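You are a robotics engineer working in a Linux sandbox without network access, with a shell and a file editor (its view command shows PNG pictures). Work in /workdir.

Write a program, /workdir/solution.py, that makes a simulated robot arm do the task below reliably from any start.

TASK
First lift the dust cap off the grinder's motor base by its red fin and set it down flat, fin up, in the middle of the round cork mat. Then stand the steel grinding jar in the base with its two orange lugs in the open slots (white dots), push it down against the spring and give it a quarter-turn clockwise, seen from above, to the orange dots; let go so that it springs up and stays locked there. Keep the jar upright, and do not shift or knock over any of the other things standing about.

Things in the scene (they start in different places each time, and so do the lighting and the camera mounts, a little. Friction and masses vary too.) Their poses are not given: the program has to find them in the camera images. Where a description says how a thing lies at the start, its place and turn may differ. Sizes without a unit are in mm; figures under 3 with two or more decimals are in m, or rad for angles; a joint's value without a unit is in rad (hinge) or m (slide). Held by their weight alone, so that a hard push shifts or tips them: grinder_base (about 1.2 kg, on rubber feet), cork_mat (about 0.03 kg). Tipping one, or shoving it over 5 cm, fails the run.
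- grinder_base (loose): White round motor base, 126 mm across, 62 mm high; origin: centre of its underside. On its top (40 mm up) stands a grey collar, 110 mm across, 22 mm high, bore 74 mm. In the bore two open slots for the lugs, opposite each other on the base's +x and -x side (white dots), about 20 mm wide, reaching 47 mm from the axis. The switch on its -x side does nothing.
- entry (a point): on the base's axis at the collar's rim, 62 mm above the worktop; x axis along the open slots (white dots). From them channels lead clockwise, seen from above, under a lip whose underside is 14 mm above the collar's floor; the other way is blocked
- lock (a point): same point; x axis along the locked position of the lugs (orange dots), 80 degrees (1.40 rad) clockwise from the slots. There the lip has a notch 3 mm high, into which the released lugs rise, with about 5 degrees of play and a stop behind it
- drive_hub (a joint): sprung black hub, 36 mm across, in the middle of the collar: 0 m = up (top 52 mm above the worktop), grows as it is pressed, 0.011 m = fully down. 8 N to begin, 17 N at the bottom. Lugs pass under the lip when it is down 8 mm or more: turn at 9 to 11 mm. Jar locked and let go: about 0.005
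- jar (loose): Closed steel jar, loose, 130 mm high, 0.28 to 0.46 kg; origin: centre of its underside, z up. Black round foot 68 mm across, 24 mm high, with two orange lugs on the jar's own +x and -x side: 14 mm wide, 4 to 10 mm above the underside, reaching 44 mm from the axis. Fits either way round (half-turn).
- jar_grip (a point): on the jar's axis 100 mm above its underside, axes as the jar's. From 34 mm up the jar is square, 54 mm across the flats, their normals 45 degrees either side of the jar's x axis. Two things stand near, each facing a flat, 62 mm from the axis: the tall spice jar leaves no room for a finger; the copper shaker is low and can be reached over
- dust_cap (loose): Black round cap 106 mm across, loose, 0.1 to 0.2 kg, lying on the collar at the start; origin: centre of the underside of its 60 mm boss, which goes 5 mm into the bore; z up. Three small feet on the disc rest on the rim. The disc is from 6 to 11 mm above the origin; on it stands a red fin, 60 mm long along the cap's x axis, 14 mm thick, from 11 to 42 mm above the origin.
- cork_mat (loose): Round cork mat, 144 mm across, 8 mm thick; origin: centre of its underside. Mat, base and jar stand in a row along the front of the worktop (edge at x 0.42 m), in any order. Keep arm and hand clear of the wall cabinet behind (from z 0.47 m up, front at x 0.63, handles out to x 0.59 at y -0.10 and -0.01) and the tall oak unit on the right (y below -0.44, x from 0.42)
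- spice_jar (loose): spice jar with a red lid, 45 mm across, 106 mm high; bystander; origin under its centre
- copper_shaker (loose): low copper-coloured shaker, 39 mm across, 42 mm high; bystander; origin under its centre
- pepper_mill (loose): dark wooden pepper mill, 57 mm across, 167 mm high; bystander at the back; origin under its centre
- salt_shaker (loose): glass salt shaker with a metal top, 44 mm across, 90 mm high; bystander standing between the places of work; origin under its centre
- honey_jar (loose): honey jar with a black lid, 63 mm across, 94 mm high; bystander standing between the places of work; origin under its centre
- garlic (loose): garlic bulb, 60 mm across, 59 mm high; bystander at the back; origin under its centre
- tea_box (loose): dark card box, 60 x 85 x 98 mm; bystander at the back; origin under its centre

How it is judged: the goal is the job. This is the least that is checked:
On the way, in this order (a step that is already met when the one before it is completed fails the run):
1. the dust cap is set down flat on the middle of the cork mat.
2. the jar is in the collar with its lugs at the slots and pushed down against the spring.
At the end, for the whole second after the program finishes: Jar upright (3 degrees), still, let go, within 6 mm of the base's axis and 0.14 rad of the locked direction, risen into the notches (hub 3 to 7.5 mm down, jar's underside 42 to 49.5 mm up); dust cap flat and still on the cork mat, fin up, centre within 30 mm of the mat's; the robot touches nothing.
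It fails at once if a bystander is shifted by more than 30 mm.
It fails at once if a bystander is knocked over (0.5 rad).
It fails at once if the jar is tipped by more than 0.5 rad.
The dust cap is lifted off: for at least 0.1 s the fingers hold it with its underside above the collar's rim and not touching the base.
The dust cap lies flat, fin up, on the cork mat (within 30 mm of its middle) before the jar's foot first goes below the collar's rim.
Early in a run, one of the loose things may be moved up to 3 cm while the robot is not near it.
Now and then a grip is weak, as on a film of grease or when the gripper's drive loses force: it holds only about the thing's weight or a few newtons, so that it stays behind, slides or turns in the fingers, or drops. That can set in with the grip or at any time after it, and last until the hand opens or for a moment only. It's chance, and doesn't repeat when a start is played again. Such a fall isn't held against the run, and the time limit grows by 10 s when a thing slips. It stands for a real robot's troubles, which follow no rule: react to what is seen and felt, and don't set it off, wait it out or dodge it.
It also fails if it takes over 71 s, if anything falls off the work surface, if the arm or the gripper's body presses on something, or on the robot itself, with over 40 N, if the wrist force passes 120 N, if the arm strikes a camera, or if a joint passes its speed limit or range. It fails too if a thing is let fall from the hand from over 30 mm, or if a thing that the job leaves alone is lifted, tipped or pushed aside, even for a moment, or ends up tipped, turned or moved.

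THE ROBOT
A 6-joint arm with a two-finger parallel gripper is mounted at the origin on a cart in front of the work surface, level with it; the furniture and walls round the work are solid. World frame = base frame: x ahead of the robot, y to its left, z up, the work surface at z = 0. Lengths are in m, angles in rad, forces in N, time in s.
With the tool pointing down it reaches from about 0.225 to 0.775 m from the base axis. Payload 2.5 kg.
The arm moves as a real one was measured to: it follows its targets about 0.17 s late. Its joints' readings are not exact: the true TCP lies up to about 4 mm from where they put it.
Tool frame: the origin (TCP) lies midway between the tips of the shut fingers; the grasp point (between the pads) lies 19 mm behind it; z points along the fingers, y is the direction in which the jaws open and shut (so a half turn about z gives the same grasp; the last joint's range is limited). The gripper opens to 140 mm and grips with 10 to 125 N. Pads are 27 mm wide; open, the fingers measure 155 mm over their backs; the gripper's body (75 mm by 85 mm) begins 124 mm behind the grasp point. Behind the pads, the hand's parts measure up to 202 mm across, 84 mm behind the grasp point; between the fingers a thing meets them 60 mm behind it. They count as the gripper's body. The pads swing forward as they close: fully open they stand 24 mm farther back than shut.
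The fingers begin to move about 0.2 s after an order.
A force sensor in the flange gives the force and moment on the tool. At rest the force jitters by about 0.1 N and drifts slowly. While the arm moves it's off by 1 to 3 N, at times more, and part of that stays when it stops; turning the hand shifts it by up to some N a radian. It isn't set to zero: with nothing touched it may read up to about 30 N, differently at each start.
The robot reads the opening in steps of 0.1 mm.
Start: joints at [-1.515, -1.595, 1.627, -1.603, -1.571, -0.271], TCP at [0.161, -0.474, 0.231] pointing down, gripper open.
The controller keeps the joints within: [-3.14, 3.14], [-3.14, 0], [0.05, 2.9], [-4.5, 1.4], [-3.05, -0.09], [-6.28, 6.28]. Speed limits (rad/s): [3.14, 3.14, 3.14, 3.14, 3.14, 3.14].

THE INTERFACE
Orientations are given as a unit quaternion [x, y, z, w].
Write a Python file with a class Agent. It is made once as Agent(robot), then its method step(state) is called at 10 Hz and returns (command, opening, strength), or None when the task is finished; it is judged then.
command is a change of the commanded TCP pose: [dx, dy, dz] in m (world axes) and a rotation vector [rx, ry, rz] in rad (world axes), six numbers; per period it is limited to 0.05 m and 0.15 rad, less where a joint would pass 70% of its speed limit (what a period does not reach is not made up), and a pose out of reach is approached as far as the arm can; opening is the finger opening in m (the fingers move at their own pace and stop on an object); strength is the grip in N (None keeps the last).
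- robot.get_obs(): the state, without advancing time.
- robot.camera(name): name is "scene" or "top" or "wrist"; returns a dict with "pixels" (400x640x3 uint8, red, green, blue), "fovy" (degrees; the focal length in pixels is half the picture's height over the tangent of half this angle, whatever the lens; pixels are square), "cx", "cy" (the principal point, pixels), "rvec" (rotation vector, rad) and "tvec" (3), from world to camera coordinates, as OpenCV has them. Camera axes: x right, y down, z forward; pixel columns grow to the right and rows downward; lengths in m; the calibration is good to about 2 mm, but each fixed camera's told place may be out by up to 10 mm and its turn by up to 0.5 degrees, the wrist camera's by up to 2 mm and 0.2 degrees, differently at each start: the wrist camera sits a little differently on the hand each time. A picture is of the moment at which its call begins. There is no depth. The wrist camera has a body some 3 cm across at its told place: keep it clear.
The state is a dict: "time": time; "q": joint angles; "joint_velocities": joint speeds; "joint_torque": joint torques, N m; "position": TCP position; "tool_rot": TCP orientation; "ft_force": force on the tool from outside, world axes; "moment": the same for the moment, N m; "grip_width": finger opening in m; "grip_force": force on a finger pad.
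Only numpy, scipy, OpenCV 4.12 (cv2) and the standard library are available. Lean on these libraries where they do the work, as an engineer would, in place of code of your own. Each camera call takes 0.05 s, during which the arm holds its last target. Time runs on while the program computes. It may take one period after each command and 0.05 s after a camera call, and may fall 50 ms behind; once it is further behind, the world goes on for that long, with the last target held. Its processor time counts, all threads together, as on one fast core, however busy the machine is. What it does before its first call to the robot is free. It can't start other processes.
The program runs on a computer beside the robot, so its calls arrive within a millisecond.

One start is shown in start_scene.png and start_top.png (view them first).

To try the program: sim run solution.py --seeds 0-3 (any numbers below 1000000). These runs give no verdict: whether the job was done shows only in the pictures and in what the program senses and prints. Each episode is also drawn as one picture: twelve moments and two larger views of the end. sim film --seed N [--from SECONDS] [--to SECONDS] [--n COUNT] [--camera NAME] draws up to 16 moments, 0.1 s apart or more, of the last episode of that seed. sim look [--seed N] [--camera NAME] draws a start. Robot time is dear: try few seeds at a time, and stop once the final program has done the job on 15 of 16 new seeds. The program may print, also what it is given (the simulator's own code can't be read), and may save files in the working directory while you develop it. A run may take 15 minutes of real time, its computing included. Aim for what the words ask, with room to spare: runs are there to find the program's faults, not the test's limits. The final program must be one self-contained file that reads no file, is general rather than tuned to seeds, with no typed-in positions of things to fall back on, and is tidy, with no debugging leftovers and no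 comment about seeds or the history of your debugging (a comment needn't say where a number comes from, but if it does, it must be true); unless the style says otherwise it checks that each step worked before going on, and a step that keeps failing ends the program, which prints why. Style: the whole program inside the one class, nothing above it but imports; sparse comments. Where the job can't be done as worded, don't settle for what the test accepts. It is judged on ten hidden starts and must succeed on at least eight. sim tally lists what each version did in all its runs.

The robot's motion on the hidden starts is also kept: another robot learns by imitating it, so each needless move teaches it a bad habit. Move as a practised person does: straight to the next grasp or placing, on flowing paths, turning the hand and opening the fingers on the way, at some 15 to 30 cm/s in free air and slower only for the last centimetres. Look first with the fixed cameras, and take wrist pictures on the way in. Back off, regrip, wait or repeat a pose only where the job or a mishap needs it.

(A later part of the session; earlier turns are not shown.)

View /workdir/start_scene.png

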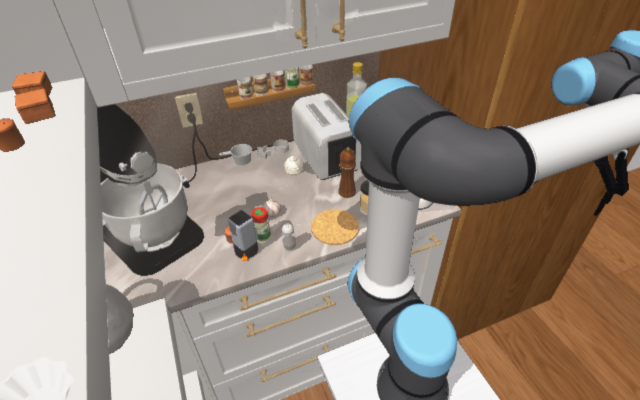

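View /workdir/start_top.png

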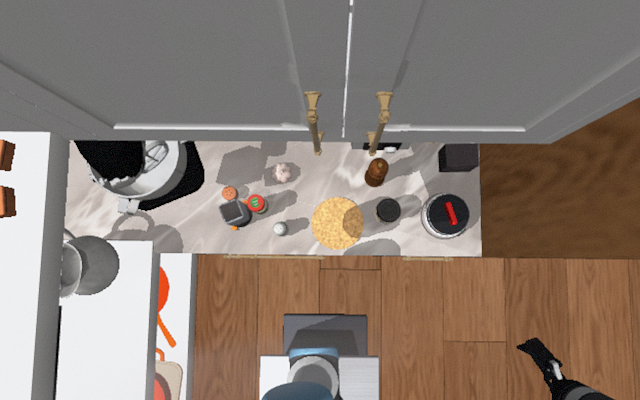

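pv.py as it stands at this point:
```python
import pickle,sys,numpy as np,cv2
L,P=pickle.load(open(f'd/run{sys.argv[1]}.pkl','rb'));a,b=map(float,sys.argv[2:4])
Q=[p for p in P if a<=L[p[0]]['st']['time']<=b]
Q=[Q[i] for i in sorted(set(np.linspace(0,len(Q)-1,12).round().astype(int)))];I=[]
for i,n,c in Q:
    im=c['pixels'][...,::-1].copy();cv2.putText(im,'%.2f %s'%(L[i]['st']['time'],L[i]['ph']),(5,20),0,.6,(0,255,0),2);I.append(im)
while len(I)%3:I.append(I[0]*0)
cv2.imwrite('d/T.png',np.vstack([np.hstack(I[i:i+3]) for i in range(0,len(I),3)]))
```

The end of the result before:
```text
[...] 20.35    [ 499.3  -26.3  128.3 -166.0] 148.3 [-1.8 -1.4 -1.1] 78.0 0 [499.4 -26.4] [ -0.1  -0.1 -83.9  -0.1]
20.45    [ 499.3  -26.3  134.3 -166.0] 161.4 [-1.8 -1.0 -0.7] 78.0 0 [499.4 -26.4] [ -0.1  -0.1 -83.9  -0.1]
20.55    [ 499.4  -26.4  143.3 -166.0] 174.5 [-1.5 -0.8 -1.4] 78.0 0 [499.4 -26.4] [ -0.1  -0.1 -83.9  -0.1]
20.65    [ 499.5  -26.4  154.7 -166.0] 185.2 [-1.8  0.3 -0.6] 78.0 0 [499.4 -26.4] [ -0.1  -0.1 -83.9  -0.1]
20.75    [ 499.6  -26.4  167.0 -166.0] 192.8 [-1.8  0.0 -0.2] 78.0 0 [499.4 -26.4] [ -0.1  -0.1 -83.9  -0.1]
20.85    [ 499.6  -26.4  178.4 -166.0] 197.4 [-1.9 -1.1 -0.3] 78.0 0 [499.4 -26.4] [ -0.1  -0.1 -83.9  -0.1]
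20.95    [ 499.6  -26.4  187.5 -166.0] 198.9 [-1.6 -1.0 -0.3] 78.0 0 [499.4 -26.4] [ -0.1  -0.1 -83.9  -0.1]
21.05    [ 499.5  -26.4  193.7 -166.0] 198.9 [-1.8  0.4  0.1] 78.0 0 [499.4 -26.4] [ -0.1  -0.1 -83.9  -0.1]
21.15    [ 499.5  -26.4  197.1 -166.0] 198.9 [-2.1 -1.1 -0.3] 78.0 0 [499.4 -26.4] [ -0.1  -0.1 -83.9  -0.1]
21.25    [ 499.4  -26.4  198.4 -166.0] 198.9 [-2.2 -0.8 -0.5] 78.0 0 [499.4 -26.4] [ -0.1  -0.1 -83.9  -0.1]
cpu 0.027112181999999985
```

View /workdir/pics/film_42_2.png

```bash
cd /workdir; python3 pv.py 2 12 21
```

View /workdir/d/T.png

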